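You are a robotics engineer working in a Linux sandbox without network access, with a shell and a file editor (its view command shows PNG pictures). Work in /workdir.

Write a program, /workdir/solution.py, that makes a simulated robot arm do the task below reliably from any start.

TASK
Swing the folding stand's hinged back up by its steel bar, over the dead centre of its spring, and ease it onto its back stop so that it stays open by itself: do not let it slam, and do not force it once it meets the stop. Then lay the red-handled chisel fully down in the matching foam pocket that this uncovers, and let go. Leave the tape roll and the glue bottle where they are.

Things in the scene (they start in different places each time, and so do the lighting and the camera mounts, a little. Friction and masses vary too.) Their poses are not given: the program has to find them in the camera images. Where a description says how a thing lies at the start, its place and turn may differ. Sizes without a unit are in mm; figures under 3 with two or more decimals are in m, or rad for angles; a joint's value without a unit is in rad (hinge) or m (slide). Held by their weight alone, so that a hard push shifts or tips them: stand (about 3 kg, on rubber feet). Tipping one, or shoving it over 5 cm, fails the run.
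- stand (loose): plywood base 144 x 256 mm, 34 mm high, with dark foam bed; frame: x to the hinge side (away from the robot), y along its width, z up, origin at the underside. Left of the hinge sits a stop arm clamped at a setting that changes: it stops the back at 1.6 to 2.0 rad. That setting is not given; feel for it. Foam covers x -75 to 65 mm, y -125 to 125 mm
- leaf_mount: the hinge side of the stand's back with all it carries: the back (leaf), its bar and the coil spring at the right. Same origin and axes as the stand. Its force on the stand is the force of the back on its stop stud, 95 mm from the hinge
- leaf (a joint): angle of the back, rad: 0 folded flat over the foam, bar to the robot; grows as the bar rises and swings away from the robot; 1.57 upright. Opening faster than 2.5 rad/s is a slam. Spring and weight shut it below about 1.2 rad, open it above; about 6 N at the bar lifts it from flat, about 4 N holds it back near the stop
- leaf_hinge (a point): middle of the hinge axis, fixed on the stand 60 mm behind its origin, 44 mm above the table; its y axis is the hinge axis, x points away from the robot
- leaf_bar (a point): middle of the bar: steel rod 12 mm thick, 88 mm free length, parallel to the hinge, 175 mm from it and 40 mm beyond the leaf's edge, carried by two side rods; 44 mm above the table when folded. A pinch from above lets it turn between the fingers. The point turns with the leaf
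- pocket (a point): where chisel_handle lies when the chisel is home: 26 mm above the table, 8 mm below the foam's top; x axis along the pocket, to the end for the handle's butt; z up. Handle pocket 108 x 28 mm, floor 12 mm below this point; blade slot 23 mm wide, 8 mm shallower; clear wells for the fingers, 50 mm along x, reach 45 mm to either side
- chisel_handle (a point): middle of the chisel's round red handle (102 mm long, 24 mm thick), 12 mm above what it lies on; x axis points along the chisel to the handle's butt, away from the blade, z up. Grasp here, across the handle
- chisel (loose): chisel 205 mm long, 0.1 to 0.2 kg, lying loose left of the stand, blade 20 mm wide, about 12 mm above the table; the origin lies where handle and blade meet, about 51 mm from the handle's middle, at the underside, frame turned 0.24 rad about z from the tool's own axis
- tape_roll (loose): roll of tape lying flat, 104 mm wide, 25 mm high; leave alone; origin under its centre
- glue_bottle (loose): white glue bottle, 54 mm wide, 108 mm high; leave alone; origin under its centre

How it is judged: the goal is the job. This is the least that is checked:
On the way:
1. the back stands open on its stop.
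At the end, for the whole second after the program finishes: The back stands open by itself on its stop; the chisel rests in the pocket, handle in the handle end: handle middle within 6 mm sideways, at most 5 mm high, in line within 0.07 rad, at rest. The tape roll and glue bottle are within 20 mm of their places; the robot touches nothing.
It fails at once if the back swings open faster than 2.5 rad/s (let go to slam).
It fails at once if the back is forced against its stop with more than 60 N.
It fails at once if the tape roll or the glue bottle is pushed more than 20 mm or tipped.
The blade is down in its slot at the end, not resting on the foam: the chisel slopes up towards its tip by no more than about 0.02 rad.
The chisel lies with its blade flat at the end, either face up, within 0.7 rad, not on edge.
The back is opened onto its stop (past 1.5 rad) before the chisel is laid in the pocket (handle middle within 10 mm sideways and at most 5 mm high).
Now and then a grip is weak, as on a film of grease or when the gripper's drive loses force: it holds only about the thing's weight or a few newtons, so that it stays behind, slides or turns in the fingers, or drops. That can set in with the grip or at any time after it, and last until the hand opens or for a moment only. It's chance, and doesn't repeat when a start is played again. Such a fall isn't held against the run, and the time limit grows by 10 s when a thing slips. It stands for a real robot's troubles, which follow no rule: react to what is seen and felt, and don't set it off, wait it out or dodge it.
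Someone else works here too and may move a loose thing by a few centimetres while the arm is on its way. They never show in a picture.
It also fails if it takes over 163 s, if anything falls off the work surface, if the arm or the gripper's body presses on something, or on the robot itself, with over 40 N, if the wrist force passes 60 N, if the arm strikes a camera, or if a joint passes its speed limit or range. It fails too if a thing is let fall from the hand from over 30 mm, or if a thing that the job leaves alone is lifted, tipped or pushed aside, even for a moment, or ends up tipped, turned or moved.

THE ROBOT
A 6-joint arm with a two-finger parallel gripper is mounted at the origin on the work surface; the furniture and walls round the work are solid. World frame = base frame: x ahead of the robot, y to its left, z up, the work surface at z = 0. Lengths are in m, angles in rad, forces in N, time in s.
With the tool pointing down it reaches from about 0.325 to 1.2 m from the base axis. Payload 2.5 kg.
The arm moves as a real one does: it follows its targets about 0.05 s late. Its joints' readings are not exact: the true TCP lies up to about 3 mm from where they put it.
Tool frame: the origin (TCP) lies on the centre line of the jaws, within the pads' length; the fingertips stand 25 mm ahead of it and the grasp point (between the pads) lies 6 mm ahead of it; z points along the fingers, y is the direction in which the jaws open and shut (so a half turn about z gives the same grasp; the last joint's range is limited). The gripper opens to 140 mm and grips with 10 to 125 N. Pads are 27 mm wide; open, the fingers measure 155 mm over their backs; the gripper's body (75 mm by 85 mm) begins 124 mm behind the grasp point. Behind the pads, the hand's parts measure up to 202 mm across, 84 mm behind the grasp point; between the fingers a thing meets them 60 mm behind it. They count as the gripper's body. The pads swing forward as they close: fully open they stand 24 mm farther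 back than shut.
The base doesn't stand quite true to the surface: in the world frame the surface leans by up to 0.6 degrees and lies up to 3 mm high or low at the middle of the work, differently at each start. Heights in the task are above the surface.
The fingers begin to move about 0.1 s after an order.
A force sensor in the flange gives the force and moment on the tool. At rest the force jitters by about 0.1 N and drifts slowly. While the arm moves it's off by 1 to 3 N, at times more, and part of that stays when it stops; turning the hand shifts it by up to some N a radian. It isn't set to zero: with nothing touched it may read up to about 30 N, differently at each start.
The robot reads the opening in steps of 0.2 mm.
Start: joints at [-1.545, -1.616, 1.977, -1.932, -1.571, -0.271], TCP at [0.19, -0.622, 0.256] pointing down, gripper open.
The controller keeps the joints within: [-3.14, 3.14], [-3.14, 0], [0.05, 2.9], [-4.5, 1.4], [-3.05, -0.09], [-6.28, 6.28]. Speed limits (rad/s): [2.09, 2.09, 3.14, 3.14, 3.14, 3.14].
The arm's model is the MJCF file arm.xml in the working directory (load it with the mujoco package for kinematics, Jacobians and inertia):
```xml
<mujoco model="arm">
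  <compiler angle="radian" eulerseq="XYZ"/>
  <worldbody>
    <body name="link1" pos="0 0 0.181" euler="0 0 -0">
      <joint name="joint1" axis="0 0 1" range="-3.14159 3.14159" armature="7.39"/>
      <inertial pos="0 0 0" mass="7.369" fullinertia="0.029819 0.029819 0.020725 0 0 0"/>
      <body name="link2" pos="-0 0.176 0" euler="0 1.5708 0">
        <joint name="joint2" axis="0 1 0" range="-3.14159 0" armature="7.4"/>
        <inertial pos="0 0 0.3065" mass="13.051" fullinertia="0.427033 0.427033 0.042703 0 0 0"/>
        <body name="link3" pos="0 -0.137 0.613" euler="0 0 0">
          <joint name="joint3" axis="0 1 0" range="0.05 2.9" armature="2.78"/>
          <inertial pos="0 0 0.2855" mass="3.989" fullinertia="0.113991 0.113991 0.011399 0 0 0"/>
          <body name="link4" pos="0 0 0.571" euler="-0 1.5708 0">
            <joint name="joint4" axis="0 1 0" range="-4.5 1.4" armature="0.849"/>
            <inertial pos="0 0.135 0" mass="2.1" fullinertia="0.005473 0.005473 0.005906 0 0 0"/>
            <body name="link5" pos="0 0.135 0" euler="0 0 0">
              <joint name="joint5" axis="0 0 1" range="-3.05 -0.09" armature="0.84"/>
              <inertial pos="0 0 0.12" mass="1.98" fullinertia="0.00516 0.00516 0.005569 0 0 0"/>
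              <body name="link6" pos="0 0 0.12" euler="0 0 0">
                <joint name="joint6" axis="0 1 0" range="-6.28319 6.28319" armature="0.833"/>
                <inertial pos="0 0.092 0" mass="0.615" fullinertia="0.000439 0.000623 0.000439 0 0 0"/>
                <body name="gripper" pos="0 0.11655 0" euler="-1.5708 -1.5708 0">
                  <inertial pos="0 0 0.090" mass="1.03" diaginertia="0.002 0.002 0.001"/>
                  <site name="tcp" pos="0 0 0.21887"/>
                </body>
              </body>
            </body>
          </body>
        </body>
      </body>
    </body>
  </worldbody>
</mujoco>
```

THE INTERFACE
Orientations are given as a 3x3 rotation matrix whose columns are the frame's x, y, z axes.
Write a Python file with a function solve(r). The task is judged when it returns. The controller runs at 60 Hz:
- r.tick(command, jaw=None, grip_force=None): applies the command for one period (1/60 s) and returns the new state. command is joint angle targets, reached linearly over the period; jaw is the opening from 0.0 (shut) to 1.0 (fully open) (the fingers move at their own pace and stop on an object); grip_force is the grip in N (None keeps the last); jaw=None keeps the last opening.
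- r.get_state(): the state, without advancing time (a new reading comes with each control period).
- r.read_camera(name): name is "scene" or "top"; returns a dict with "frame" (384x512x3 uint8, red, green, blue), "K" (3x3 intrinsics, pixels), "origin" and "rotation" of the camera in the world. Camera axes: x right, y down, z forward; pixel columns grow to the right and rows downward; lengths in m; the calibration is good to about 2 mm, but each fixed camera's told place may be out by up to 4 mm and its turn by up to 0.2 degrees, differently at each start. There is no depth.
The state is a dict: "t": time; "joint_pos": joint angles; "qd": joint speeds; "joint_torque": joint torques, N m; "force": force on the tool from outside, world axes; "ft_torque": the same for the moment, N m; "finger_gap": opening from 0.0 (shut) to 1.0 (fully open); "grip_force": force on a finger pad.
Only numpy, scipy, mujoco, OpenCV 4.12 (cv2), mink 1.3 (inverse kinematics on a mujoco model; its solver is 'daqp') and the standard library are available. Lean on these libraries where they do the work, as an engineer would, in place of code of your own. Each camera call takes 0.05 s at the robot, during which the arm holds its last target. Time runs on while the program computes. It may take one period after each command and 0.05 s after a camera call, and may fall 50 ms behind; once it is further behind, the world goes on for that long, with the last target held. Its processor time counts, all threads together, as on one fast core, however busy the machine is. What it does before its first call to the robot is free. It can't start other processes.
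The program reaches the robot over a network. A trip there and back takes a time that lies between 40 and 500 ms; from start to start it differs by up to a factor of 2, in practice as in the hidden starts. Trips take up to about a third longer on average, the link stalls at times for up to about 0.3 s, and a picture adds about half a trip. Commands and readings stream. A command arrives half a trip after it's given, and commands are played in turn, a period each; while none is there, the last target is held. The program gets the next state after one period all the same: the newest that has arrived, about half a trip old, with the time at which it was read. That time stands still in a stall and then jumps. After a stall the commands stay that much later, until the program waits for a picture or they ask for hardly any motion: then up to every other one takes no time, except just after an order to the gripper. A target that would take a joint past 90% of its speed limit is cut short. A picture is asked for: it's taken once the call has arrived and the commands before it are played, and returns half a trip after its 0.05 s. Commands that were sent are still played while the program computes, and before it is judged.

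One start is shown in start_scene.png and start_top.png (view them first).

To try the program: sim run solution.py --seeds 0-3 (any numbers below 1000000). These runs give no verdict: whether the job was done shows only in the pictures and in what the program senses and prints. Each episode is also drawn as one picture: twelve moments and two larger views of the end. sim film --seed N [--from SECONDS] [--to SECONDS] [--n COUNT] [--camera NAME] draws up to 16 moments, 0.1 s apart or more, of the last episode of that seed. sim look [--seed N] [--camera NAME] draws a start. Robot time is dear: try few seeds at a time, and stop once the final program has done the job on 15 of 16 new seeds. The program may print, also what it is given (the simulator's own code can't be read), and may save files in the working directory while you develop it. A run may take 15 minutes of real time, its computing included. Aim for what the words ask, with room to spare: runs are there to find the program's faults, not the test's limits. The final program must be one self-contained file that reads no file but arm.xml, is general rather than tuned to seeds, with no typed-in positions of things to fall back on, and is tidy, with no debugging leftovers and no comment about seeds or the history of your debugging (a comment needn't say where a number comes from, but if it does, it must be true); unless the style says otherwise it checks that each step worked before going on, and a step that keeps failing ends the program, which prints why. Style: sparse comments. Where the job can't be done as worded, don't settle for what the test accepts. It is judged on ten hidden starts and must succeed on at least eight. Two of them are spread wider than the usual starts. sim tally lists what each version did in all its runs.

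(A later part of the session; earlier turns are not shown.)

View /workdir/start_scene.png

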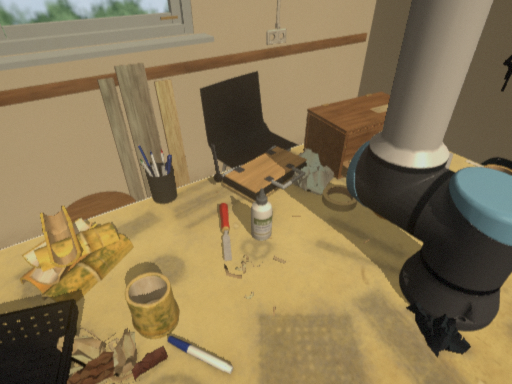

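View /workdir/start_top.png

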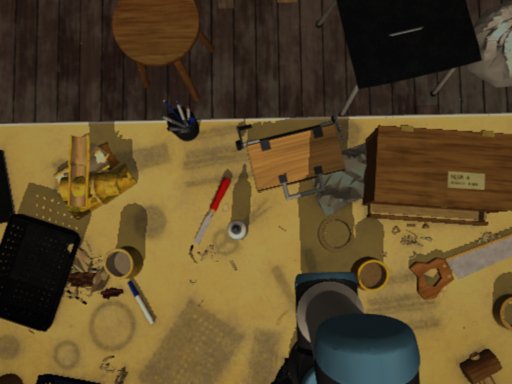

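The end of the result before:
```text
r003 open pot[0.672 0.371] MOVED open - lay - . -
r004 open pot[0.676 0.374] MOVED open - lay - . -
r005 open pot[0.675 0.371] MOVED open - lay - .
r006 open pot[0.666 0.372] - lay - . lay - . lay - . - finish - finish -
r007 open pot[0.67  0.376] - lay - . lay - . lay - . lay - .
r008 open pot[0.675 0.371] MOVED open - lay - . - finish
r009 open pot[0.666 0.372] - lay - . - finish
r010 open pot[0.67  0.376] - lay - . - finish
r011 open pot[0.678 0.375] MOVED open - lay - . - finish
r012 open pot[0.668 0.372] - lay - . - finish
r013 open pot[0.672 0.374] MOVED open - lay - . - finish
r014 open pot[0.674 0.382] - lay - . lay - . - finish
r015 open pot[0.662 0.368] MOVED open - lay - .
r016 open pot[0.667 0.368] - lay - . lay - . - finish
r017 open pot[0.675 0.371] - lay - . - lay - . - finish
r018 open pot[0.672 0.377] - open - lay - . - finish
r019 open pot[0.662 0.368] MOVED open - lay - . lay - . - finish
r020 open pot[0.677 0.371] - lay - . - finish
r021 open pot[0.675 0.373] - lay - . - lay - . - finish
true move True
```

```bash
cd /workdir; sim run solution.py --seeds 100-103; sim run solution.py --seeds 104-107
```

```text
seed 100: ran (93.06 s, 2.92 s of it while the program computed)
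  peaks (forces smoothed over 0.04 s; joint_speed as a share of its limit): {'wrist_N': 20.86, 'joint_speed': 0.71}
  printed:
    2 s: going to open the back
    the back met its stop at 1.98 rad
    43 s: going to lay the chisel in its pocket
    done: the back is open and the chisel is in its pocket
seed 101: ran (113.64 s, 3.02 s of it while the program computed)
  peaks (forces smoothed over 0.04 s; joint_speed as a share of its limit): {'wrist_N': 21.05, 'joint_speed': 0.72}
  printed:
    2 s: going to open the back
    the back met its stop at 1.71 rad
    38 s: going to lay the chisel in its pocket
    64 s: the chisel drooped in the fingers
    70 s: going to lay the chisel in its pocket
    done: the back is open and the chisel is in its pocket
seed 102: ran (96.07 s, 3.33 s of it while the program computed)
  peaks (forces smoothed over 0.04 s; joint_speed as a share of its limit): {'wrist_N': 28.37, 'joint_speed': 0.52}; upsets: ['stand was moved 26 mm at 6.1 s']
  printed:
    2 s: going to open the back
    8 s: the stand was moved
    13 s: going to open the back
    the back met its stop at 1.89 rad
    46 s: going to lay the chisel in its pocket
    done: the back is open and the chisel is in its pocket
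seed 103: ran (107.98 s, 4.2 s of it while the program computed)
  peaks (forces smoothed over 0.04 s; joint_speed as a share of its limit): {'wrist_N': 16.17, 'joint_speed': 0.49}; upsets: ['stand was moved 18 mm at 5.3 s']
  printed:
    1 s: going to open the back
    8 s: the stand was moved
    12 s: going to open the back
    the back met its stop at 1.93 rad
    42 s: going to lay the chisel in its pocket
    61 s: the chisel slipped from the fingers
    66 s: going to lay the chisel in its pocket
    done: the back is open and the chisel is in its pocket
seed 100 drawn, picture: /workdir/pics/film_26_100.png
seed 101 drawn, picture: /workdir/pics/film_26_101.png
seed 102 drawn, picture: /workdir/pics/film_26_102.png
seed 103 drawn, picture: /workdir/pics/film_26_103.png
4 run
seed 104: ran (80.03 s, 2.77 s of it while the program computed)
  peaks (forces smoothed over 0.04 s; joint_speed as a share of its limit): {'wrist_N': 20.07, 'joint_speed': 0.46}
  printed:
    2 s: going to open the back
    the back met its stop at 1.99 rad
    36 s: going to lay the chisel in its pocket
    done: the back is open and the chisel is in its pocket
seed 105: ran (94.03 s, 3.54 s of it while the program computed)
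  peaks (forces smoothed over 0.04 s; joint_speed as a share of its limit): {'wrist_N': 17.82, 'joint_speed': 0.47}; upsets: ['stand was moved 29 mm at 6.4 s']
  printed:
    2 s: going to open the back
    8 s: the stand was moved
    13 s: going to open the back
    the back met its stop at 1.76 rad
    46 s: going to lay the chisel in its pocket
    done: the back is open and the chisel is in its pocket
seed 106: ran (101.58 s, 3.82 s of it while the program computed)
  peaks (forces smoothed over 0.04 s; joint_speed as a share of its limit): {'wrist_N': 25.86, 'joint_speed': 0.77}
  printed:
    1 s: going to open the back
    the back met its stop at 1.98 rad
    37 s: going to lay the chisel in its pocket
    56 s: the chisel slipped from the fingers
    60 s: going to lay the chisel in its pocket
    done: the back is open and the chisel is in its pocket
seed 107: ran (85.98 s, 2.6 s of it while the program computed)
  peaks (forces smoothed over 0.04 s; joint_speed as a share of its limit): {'wrist_N': 28.27, 'joint_speed': 0.55}
  printed:
    2 s: going to open the back
    the back met its stop at 1.77 rad
    37 s: going to lay the chisel in its pocket
    done: the back is open and the chisel is in its pocket
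seed 104 drawn, picture: /workdir/pics/film_30_104.png
seed 105 drawn, picture: /workdir/pics/film_30_105.png
seed 106 drawn, picture: /workdir/pics/film_30_106.png
seed 107 drawn, picture: /workdir/pics/film_30_107.png
4 run
```

```bash
cd /workdir; sim film --seed 101 --from 54 --to 65 --n 12; sim film --seed 103 --from 57.5 --to 61.9 --n 12; sim film --seed 106 --from 52.5 --to 56.9 --n 12; cat > ends.py <<'E'
import cv2,numpy as np,glob,sys
out=[]
for s in sys.argv[1:]:
    f=sorted(glob.glob(f'pics/film_*_{s}.png'),key=lambda f:int(f.split('_')[1]))[-1]; im=cv2.imread(f)
    t=np.hstack([cv2.resize(im[775:985,230:450],None,fx=2.2,fy=2.2,interpolation=cv2.INTER_CUBIC),cv2.resize(im[785:995,790:1010],None,fx=2.2,fy=2.2,interpolation=cv2.INTER_CUBIC)]); cv2.putText(t,s,(3,20),0,.7,(255,255,255),2); out.append(t)
cv2.imwrite('a.png',np.vstack([np.hstack(out[k:k+2]) for k in range(0,len(out),2)]))
E
python ends.py 100 101 102 103 104 105 106 107; ls pics | grep part; python - <<'E'
import cv2,numpy as np,glob
R=[]
for s in (101,103,106):
    im=cv2.imread(glob.glob(f'/workdir/pics/part_*_{s}.png')[0]); T=[cv2.resize(im[r*225+40:r*225+170,c*300+80:c*300+210],None,fx=2.5,fy=2.5,interpolation=cv2.INTER_CUBIC) for r in range(3) for c in range(4)]
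    R+= [np.hstack(T[:6]),np.hstack(T[6:])]
cv2.imwrite('/workdir/b.png',np.vstack(R))
E
```

View /workdir/a.png

View /workdir/b.png

```text
picture: /workdir/pics/part_3_101.png
picture: /workdir/pics/part_4_103.png
picture: /workdir/pics/part_5_106.png
part_0_32.png
part_1_41.png
part_2_45.png
part_3_101.png
part_4_103.png
part_5_106.png
```

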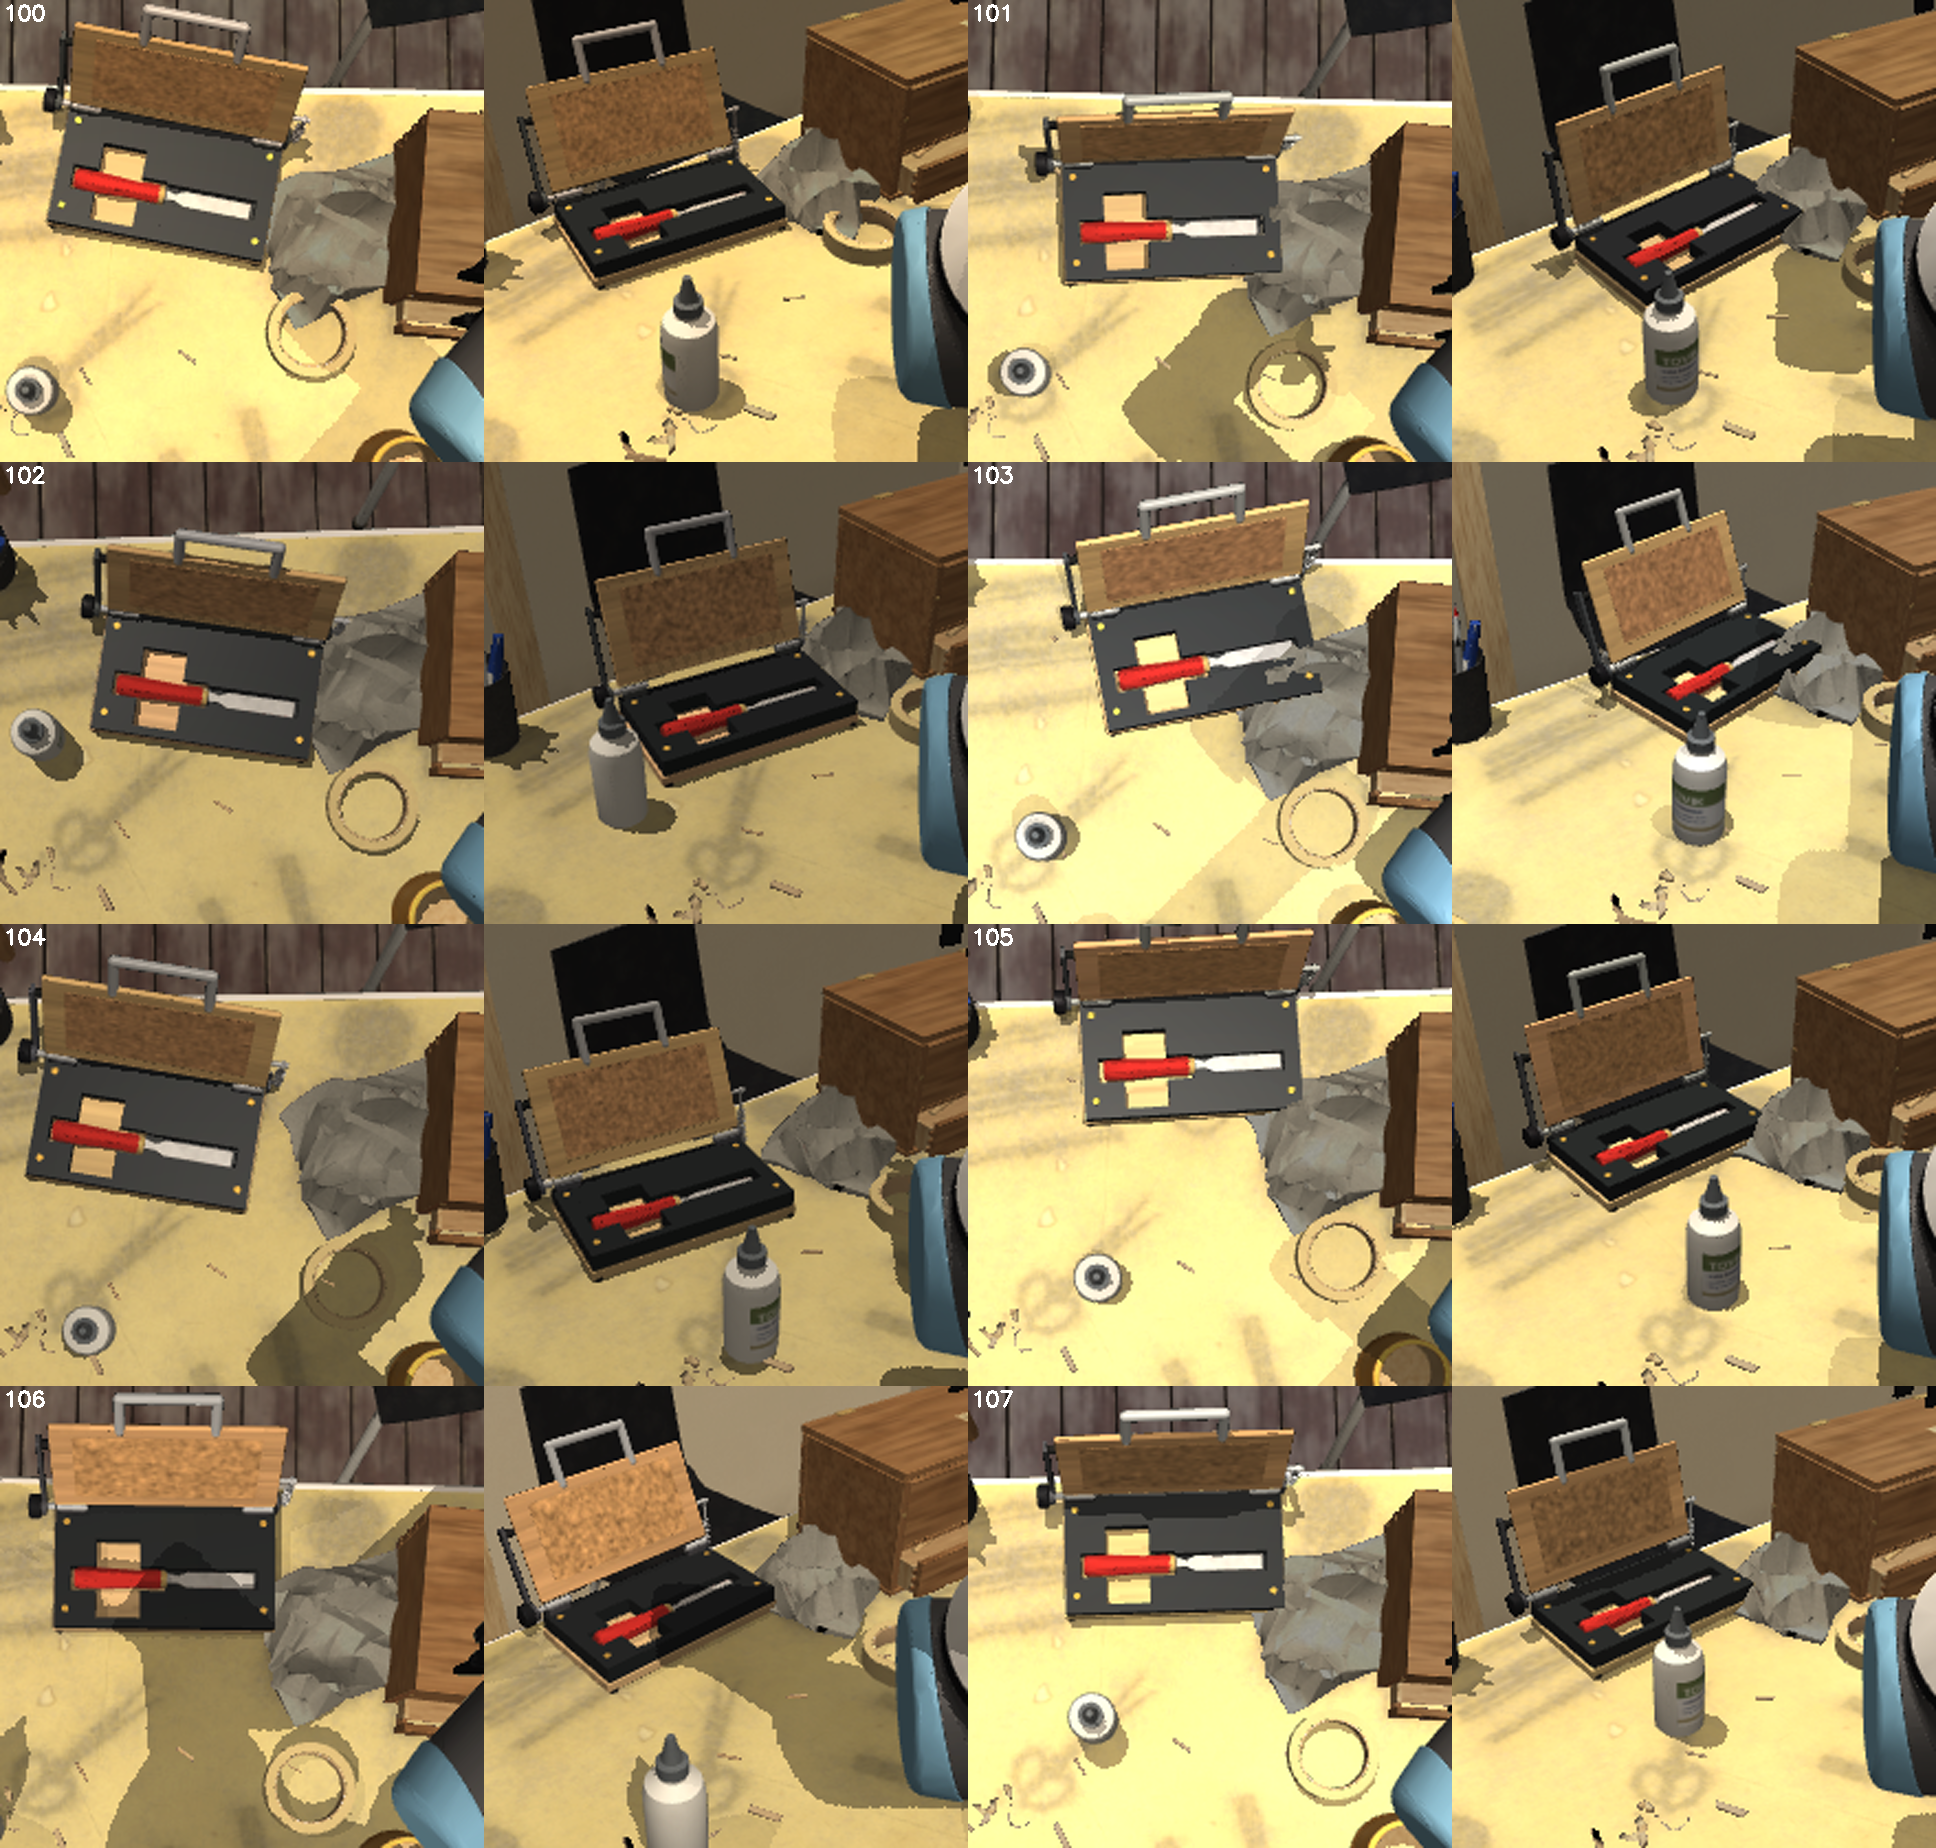

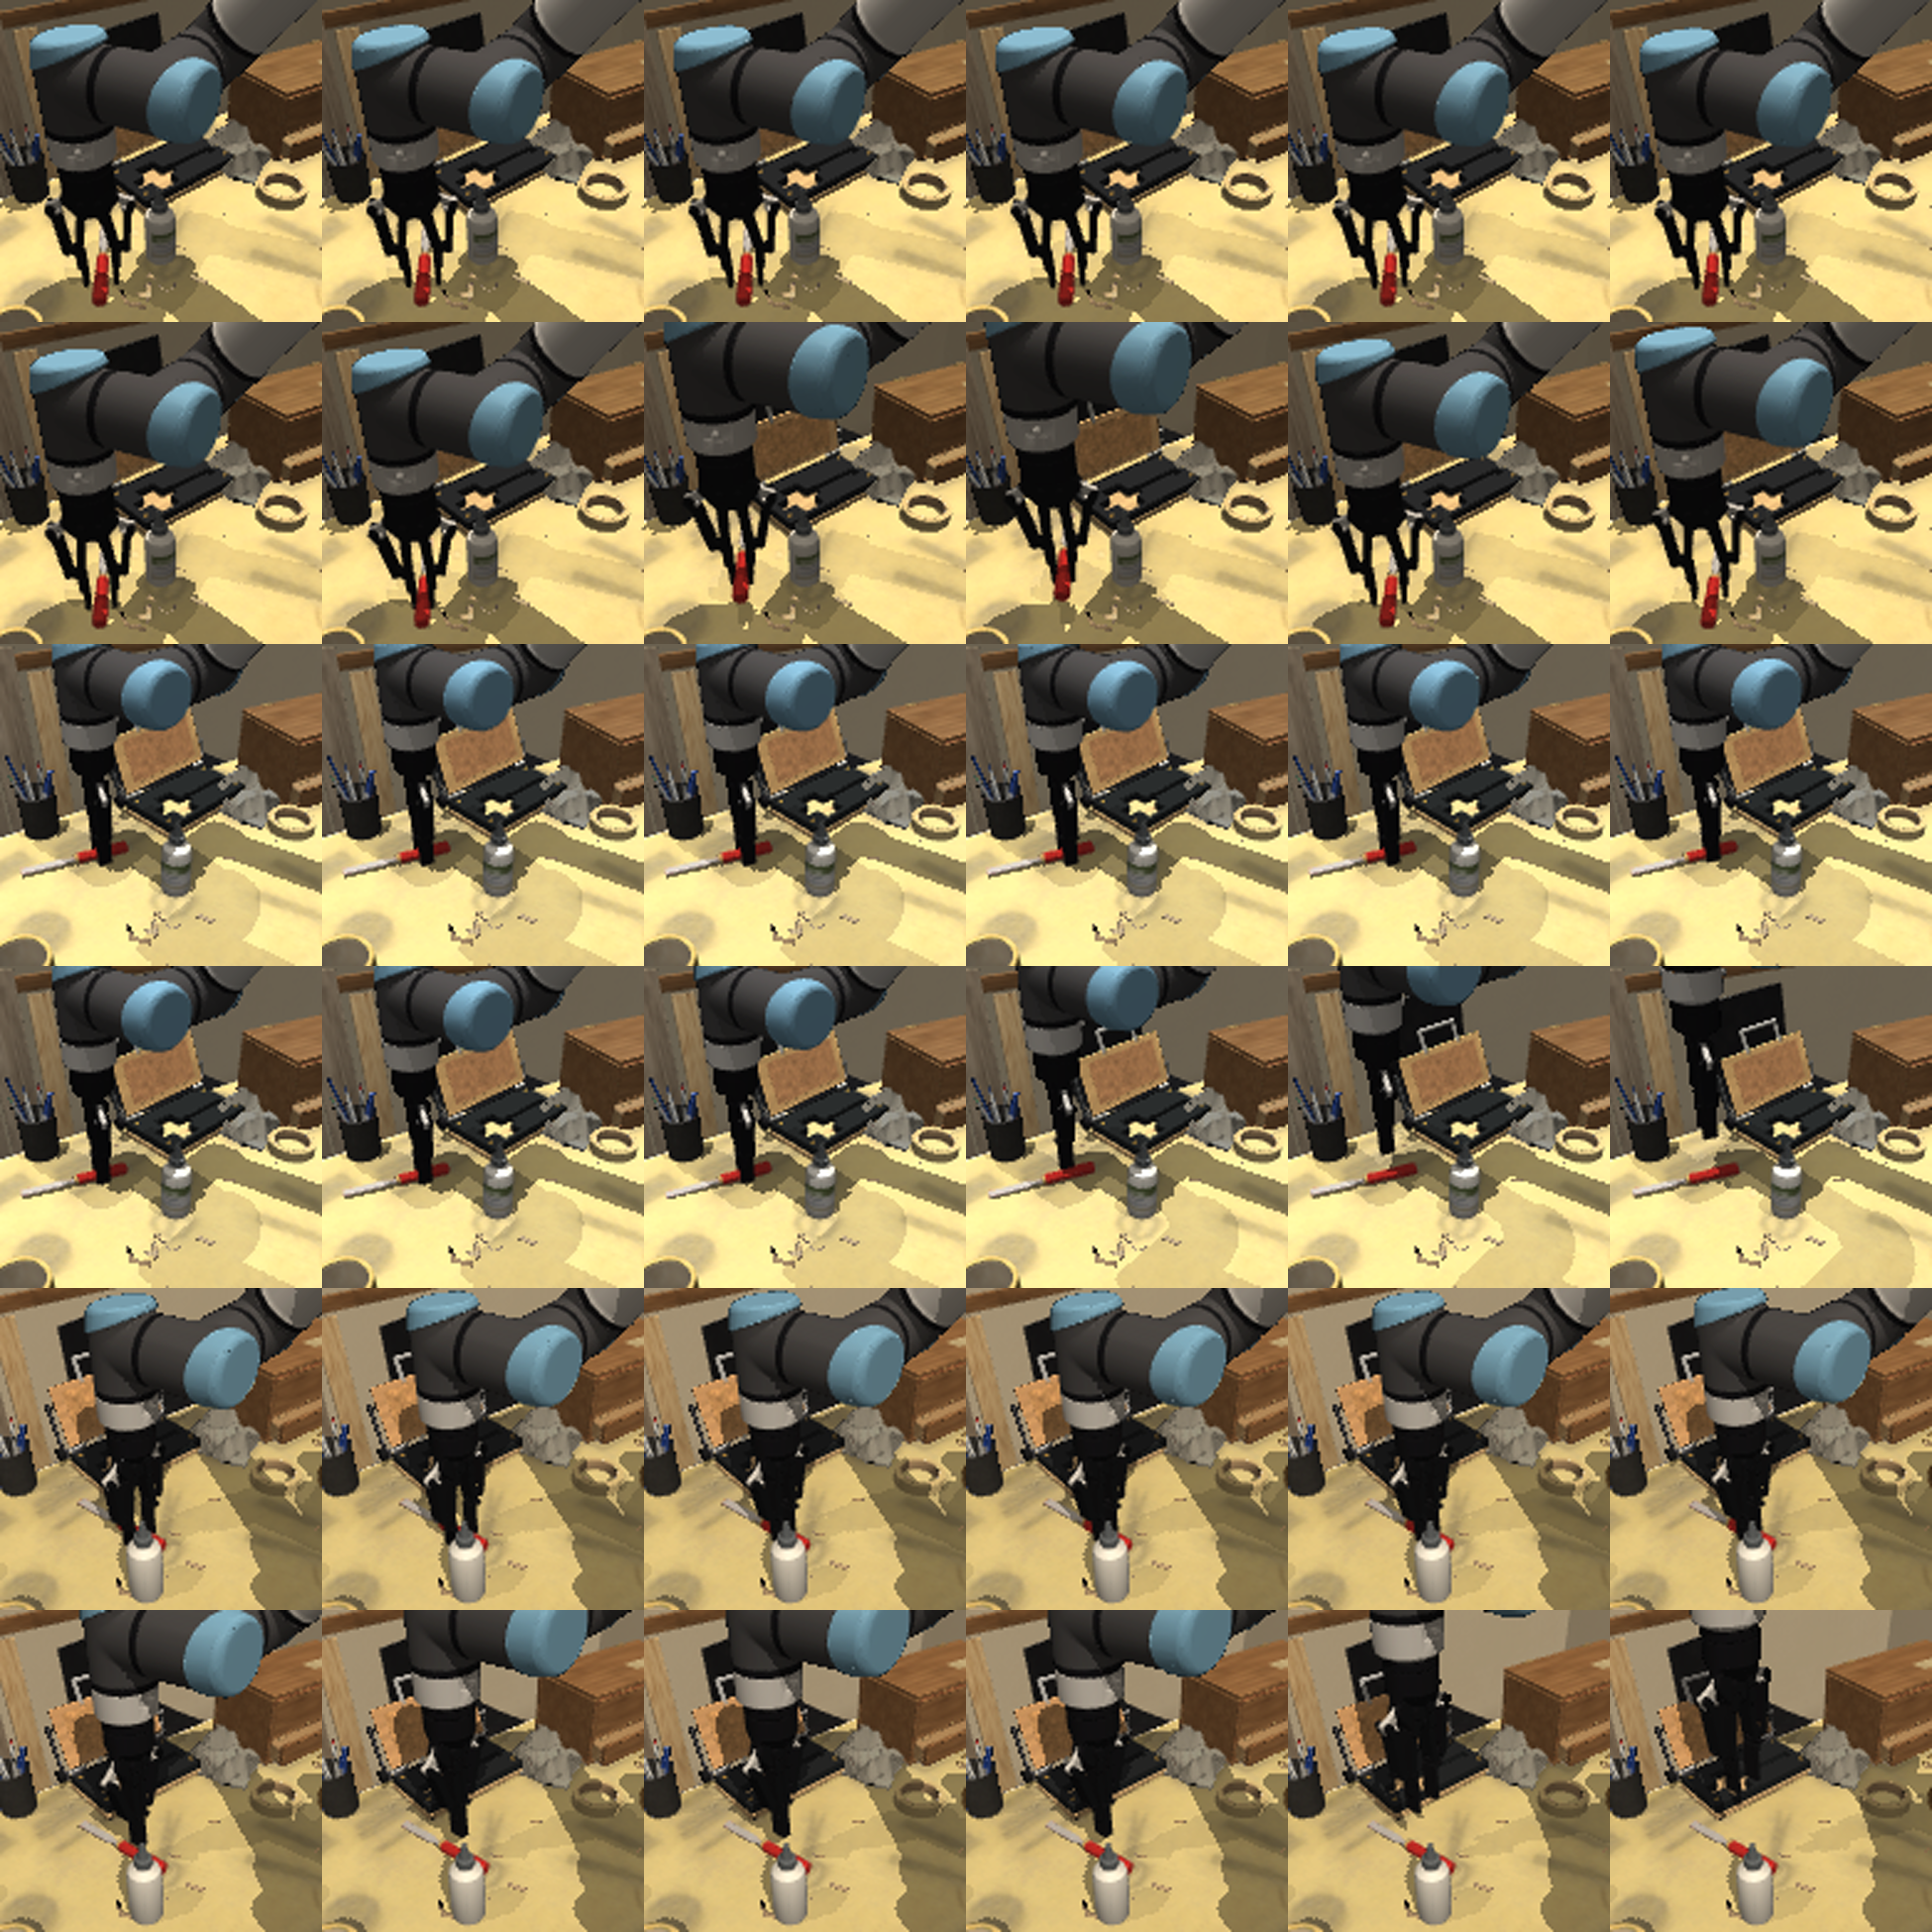

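```bash
cd /workdir && md5sum solution.py && sim run solution.py --seeds 108-111 2>&1 | tail -80
```

```text
de7d8d1af6278f5f6ccc7070db94db59  solution.py
seed 108: ran (84.7 s, 3.65 s of it while the program computed)
  peaks (forces smoothed over 0.04 s; joint_speed as a share of its limit): {'wrist_N': 21.56, 'joint_speed': 0.69}; upsets: ['stand was moved 27 mm at 5.4 s']
  printed:
    1 s: going to open the back
    7 s: the stand was moved
    12 s: going to open the back
    the back met its stop at 1.68 rad
    43 s: going to lay the chisel in its pocket
    done: the back is open and the chisel is in its pocket
seed 109: ran (93.38 s, 2.61 s of it while the program computed)
  peaks (forces smoothed over 0.04 s; joint_speed as a share of its limit): {'wrist_N': 17.98, 'joint_speed': 0.57}
  printed:
    2 s: going to open the back
    the back met its stop at 1.83 rad
    42 s: going to lay the chisel in its pocket
    done: the back is open and the chisel is in its pocket
seed 110: ran (84.93 s, 3.08 s of it while the program computed)
  peaks (forces smoothed over 0.04 s; joint_speed as a share of its limit): {'wrist_N': 17.09, 'joint_speed': 0.48}
  printed:
    2 s: going to open the back
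    the back met its stop at 1.68 rad
    36 s: going to lay the chisel in its pocket
    done: the back is open and the chisel is in its pocket
seed 111: ran (83.46 s, 2.56 s of it while the program computed)
  peaks (forces smoothed over 0.04 s; joint_speed as a share of its limit): {'wrist_N': 11.44, 'joint_speed': 0.57}
  printed:
    2 s: going to open the back
    the back met its stop at 1.90 rad
    36 s: going to lay the chisel in its pocket
    done: the back is open and the chisel is in its pocket
seed 108 drawn, picture: /workdir/pics/film_34_108.png
seed 109 drawn, picture: /workdir/pics/film_34_109.png
seed 110 drawn, picture: /workdir/pics/film_34_110.png
seed 111 drawn, picture: /workdir/pics/film_34_111.png
4 run
```

```bash
cd /workdir && cat ends.py && python ends.py 108 109 110 111
```

View /workdir/a.png

```text
import cv2,numpy as np,glob,sys
out=[]
for s in sys.argv[1:]:
    f=sorted(glob.glob(f'pics/film_*_{s}.png'),key=lambda f:int(f.split('_')[1]))[-1]; im=cv2.imread(f)
    t=np.hstack([cv2.resize(im[775:985,230:450],None,fx=2.2,fy=2.2,interpolation=cv2.INTER_CUBIC),cv2.resize(im[785:995,790:1010],None,fx=2.2,fy=2.2,interpolation=cv2.INTER_CUBIC)]); cv2.putText(t,s,(3,20),0,.7,(255,255,255),2); out.append(t)
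cv2.imwrite('a.png',np.vstack([np.hstack(out[k:k+2]) for k in range(0,len(out),2)]))
```

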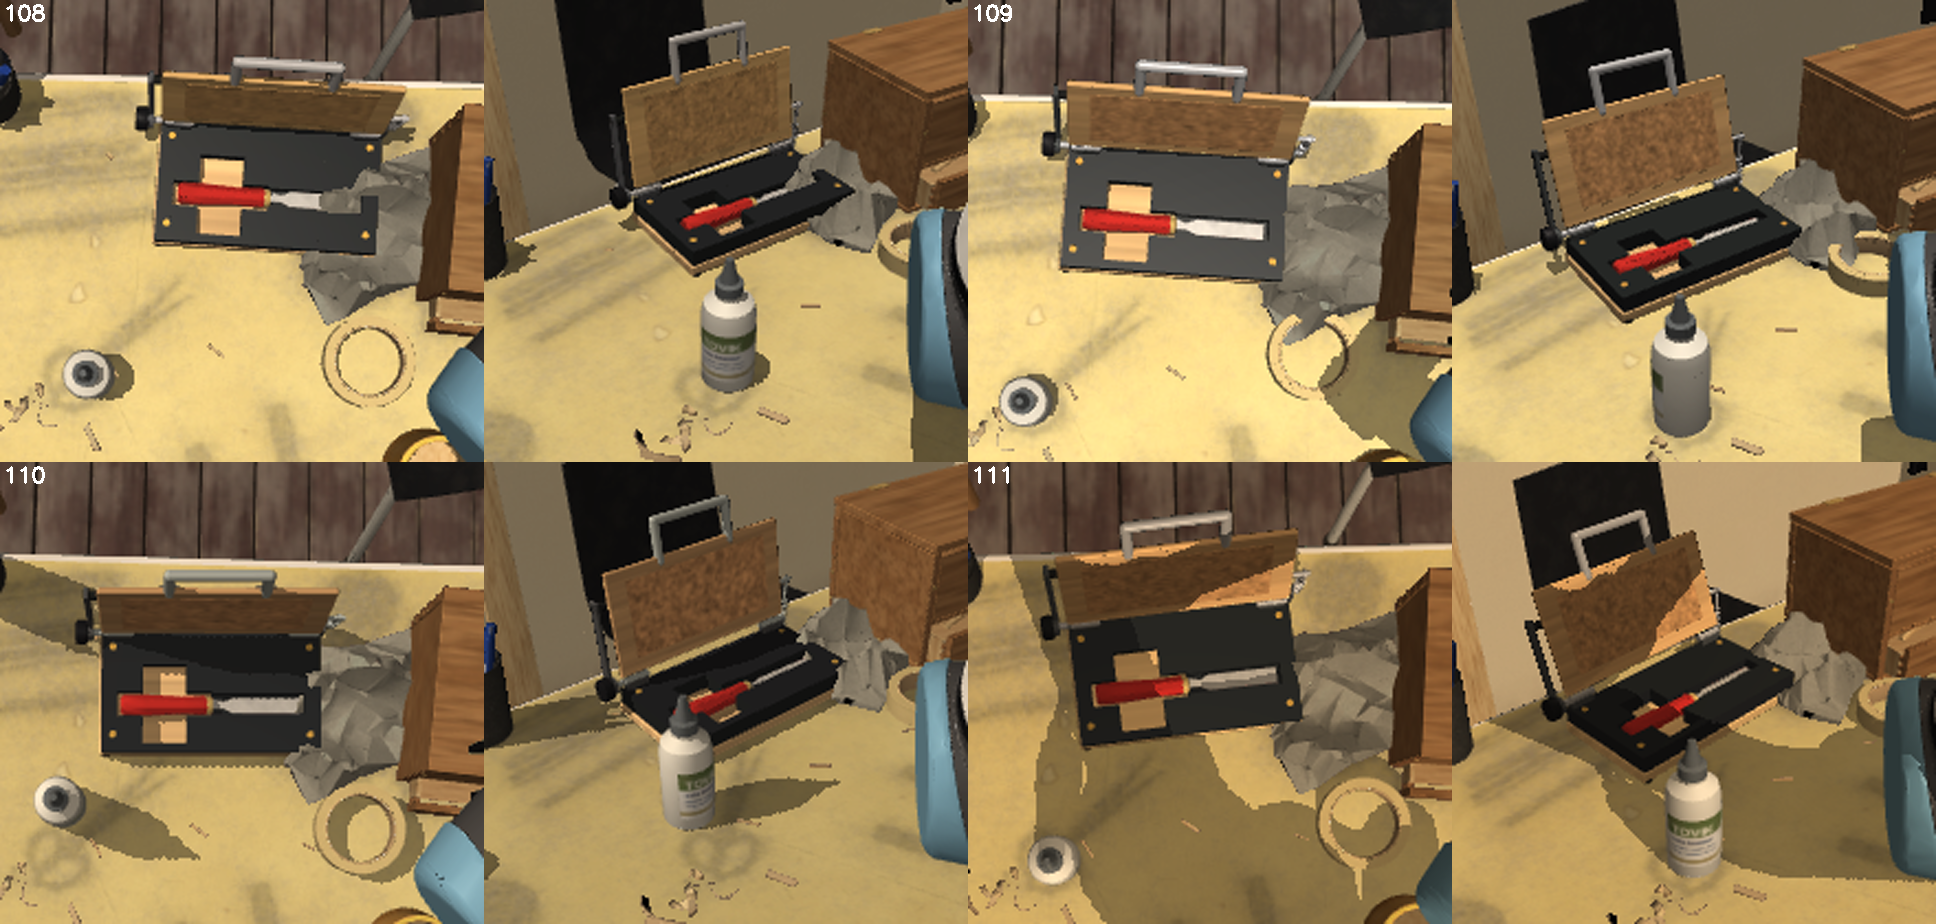

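```bash
cd /workdir && sim run solution.py --seeds 112-115 2>&1 | tail -80 && python ends.py 112 113 114 115
```

View /workdir/a.png

```text
seed 112: ran (90.68 s, 2.71 s of it while the program computed)
  peaks (forces smoothed over 0.04 s; joint_speed as a share of its limit): {'wrist_N': 18.31, 'joint_speed': 0.52}
  printed:
    2 s: going to open the back
    the back met its stop at 1.66 rad
    37 s: going to lay the chisel in its pocket
    done: the back is open and the chisel is in its pocket
seed 113: ran (77.79 s, 2.73 s of it while the program computed)
  peaks (forces smoothed over 0.04 s; joint_speed as a share of its limit): {'wrist_N': 21.57, 'joint_speed': 0.49}
  printed:
    2 s: going to open the back
    the back met its stop at 1.78 rad
    34 s: going to lay the chisel in its pocket
    done: the back is open and the chisel is in its pocket
seed 114: ran (83.73 s, 2.94 s of it while the program computed)
  peaks (forces smoothed over 0.04 s; joint_speed as a share of its limit): {'wrist_N': 23.36, 'joint_speed': 0.53}
  printed:
    2 s: going to open the back
    the back met its stop at 1.68 rad
    34 s: going to lay the chisel in its pocket
    done: the back is open and the chisel is in its pocket
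seed 115: ran (77.76 s, 2.98 s of it while the program computed)
  peaks (forces smoothed over 0.04 s; joint_speed as a share of its limit): {'wrist_N': 24.85, 'joint_speed': 0.48}
  printed:
    1 s: going to open the back
    the back met its stop at 1.88 rad
    35 s: going to lay the chisel in its pocket
    done: the back is open and the chisel is in its pocket
seed 112 drawn, picture: /workdir/pics/film_38_112.png
seed 113 drawn, picture: /workdir/pics/film_38_113.png
seed 114 drawn, picture: /workdir/pics/film_38_114.png
seed 115 drawn, picture: /workdir/pics/film_38_115.png
4 run
```

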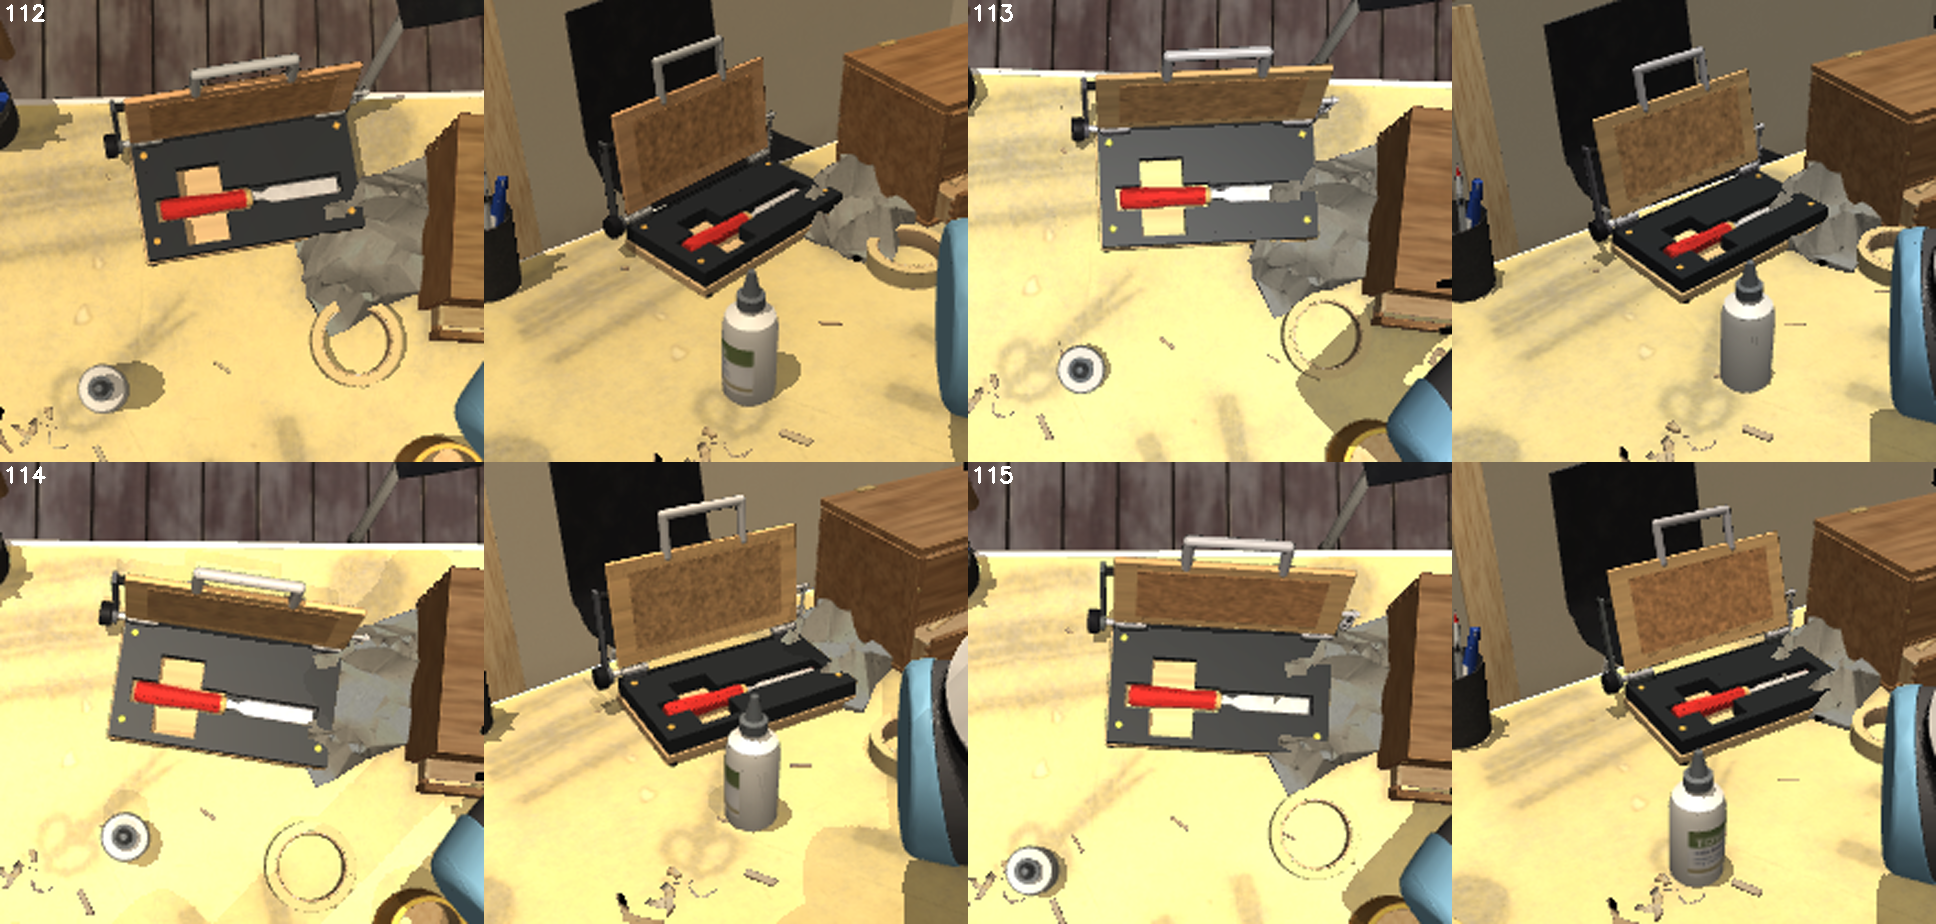

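```bash
cd /workdir && sim tally 2>&1 | tail -70; md5sum solution.py
```

```bash
cd /workdir && grep -nE '^(import|from) |open\(|\.load|from_xml|imwrite|pickle|seed|print\(|#' solution.py; sed -n 1,75p solution.py
```

```text
versions 1-2: 3 runs
version 3, dev.py: 2 runs, on seeds 2-3; peak wrist force 21 N, highest fall 0 mm, largest shift of a thing to be left alone 0 mm
version 4, dev.py: 3 runs, on seeds 11,15,23; peak wrist force 50 N, highest fall 4 mm, largest shift of a thing to be left alone 0 mm
version 5, dev.py: 1 runs, on seeds 23; peak wrist force 17 N, highest fall 0 mm, largest shift of a thing to be left alone 0 mm
version 6, dev.py: 6 runs, on seeds 11,15,30-33; peak wrist force 32 N, highest fall 6 mm, largest shift of a thing to be left alone 0 mm
version 7, dev_41.py: 1 runs, on seeds 41; peak wrist force 61 N, highest fall 0 mm, largest shift of a thing to be left alone 0 mm
version 8, dev_40.py: 1 runs, on seeds 40; peak wrist force 25 N, highest fall 16 mm, largest shift of a thing to be left alone 0 mm
version 9, dev_42.py: 1 runs, on seeds 42; peak wrist force 24 N, highest fall 17 mm, largest shift of a thing to be left alone 3 mm
version 10, dev_43.py: 1 runs, on seeds 43; peak wrist force 18 N, highest fall 2 mm, largest shift of a thing to be left alone 0 mm
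version 11, dev_41.py: 1 runs, on seeds 41; peak wrist force 18 N, highest fall 0 mm, largest shift of a thing to be left alone 0 mm
version 12, dev_45.py: 1 runs, on seeds 45; peak wrist force 26 N, highest fall 2 mm, largest shift of a thing to be left alone 0 mm
version 13, dev_44.py: 1 runs, on seeds 44; peak wrist force 25 N, highest fall 2 mm, largest shift of a thing to be left alone 0 mm
version 14, solution.py as it stands: 16 runs, on seeds 100-115; peak wrist force 28 N, highest fall 4 mm, largest shift of a thing to be left alone 0 mm
de7d8d1af6278f5f6ccc7070db94db59  solution.py
```

```text
7:from collections import Counter, deque
8:from itertools import product
10:import cv2
11:import mink
12:import mujoco
13:import numpy as np
14:from scipy.ndimage import map_coordinates
15:from scipy.optimize import minimize
16:from scipy.spatial.transform import Rotation
52:# ---------------------------------------------------------------- geometry
105:# ---------------------------------------------------------------- vision
195:    axis = axis + [0, 0, 0.025]  # at pitch 0 it lies as it rests on its tapered handle
275:    if abs(pocket[YAW] - np.pi / 2) < 0.04:  # square to the stand, whose heading is known better
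412:# ---------------------------------------------------------------- clearance
553:# ---------------------------------------------------------------- arm
557:        model = mujoco.MjModel.from_xml_path('arm.xml')
650:# ---------------------------------------------------------------- the job
707:    # ---- opening the back
763:            # The bar rolls down the near pad at first; at the dead centre the fingers slip deeper.
784:                print(f'the back met its stop at {reached:.2f} rad')
788:    # ---- laying the chisel
797:        # The bottle counts as endlessly tall here, so that the chisel is not carried over it.
917:        # Shifts in mm (to the butt, aside) to try, by what the height says has landed.
958:            self.heading = chisel[YAW]  # the open back may hide the blade
980:                print(f'{self.arm.time:.0f} s: going to {name}')
983:                print(f'{self.arm.time:.0f} s: {trouble}')
995:        print('done: the back is open and the chisel is in its pocket')
997:        print(f'stopped: {reason}')
"""Swing the folding stand open onto its stop, then lay the chisel in its foam pocket.

A pose is (x, y, z, yaw, pitch, roll) in the bench frame: the world as the top camera sees it,
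with the work surface at z = 0. The arm's offset from that frame is found by touch.
A hand pose has its origin at the TCP, y along the jaws and z pointing back up the hand.
"""
from collections import Counter, deque
from itertools import product

import cv2
import mink
import mujoco
import numpy as np
from scipy.ndimage import map_coordinates
from scipy.optimize import minimize
from scipy.spatial.transform import Rotation

cv2.setNumThreads(1)

MM = 1e-3
DT = 1 / 60
X, Y, Z, YAW, PITCH, ROLL = range(6)
TIME_LIMIT, SLIP_ALLOWANCE = 162.0, 10.0
MOST_TRIES = 5
LINK_DELAY = 0.75
TURN_RATE = 1.4

FULL_GAP, TIP, PAD_WIDTH, PAD_THICK = 140 * MM, 25 * MM, 27 * MM, 7.5 * MM
SENSOR_LEVER = 0.35
HINGE_X, HINGE_Z, SWING = 60 * MM, 44 * MM, 175 * MM
BAR_THICK, BAR_LENGTH = 12 * MM, 88 * MM
FLOOR_Z, FOAM_Z, POCKET_Z = 14 * MM, 34 * MM, 26 * MM
HANDLE_RADIUS = 12 * MM

BAR_GAP, PICK_GAPS, RELEASE_GAP = 38 * MM, (42 * MM, 32 * MM), 36 * MM
TRAVEL_Z, SHOW_Z = 0.30, 0.075
LOOKOUT = (0.42, -0.15, TRAVEL_Z)


class Retry(Exception):
    """A step did not work: back away, look afresh and try again."""


class Slip(Retry):
    """Something slipped in the fingers."""


class GiveUp(Exception):
    """The job cannot be finished."""


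# ---------------------------------------------------------------- geometry

def pose_of(x=0.0, y=0.0, z=0.0, yaw=0.0, pitch=0.0, roll=0.0):
    return np.array([x, y, z, yaw, pitch, roll], float)


def axes(pose):
    if pose.ndim > 1:
        return Rotation.from_euler('ZYX', pose[:, 3:]).as_matrix()
    quat, matrix = np.empty(4), np.empty(9)
    mujoco.mju_euler2Quat(quat, pose[3:], 'zyx')
    mujoco.mju_quat2Mat(matrix, quat)
    return matrix.reshape(3, 3)


def to_bench(pose, points):
    return np.asarray(points) @ np.swapaxes(axes(pose), -1, -2) + pose[..., None, :3]


def to_local(pose, points):
    return (points - pose[..., None, :3]) @ axes(pose)


def compose(pose, local):
```

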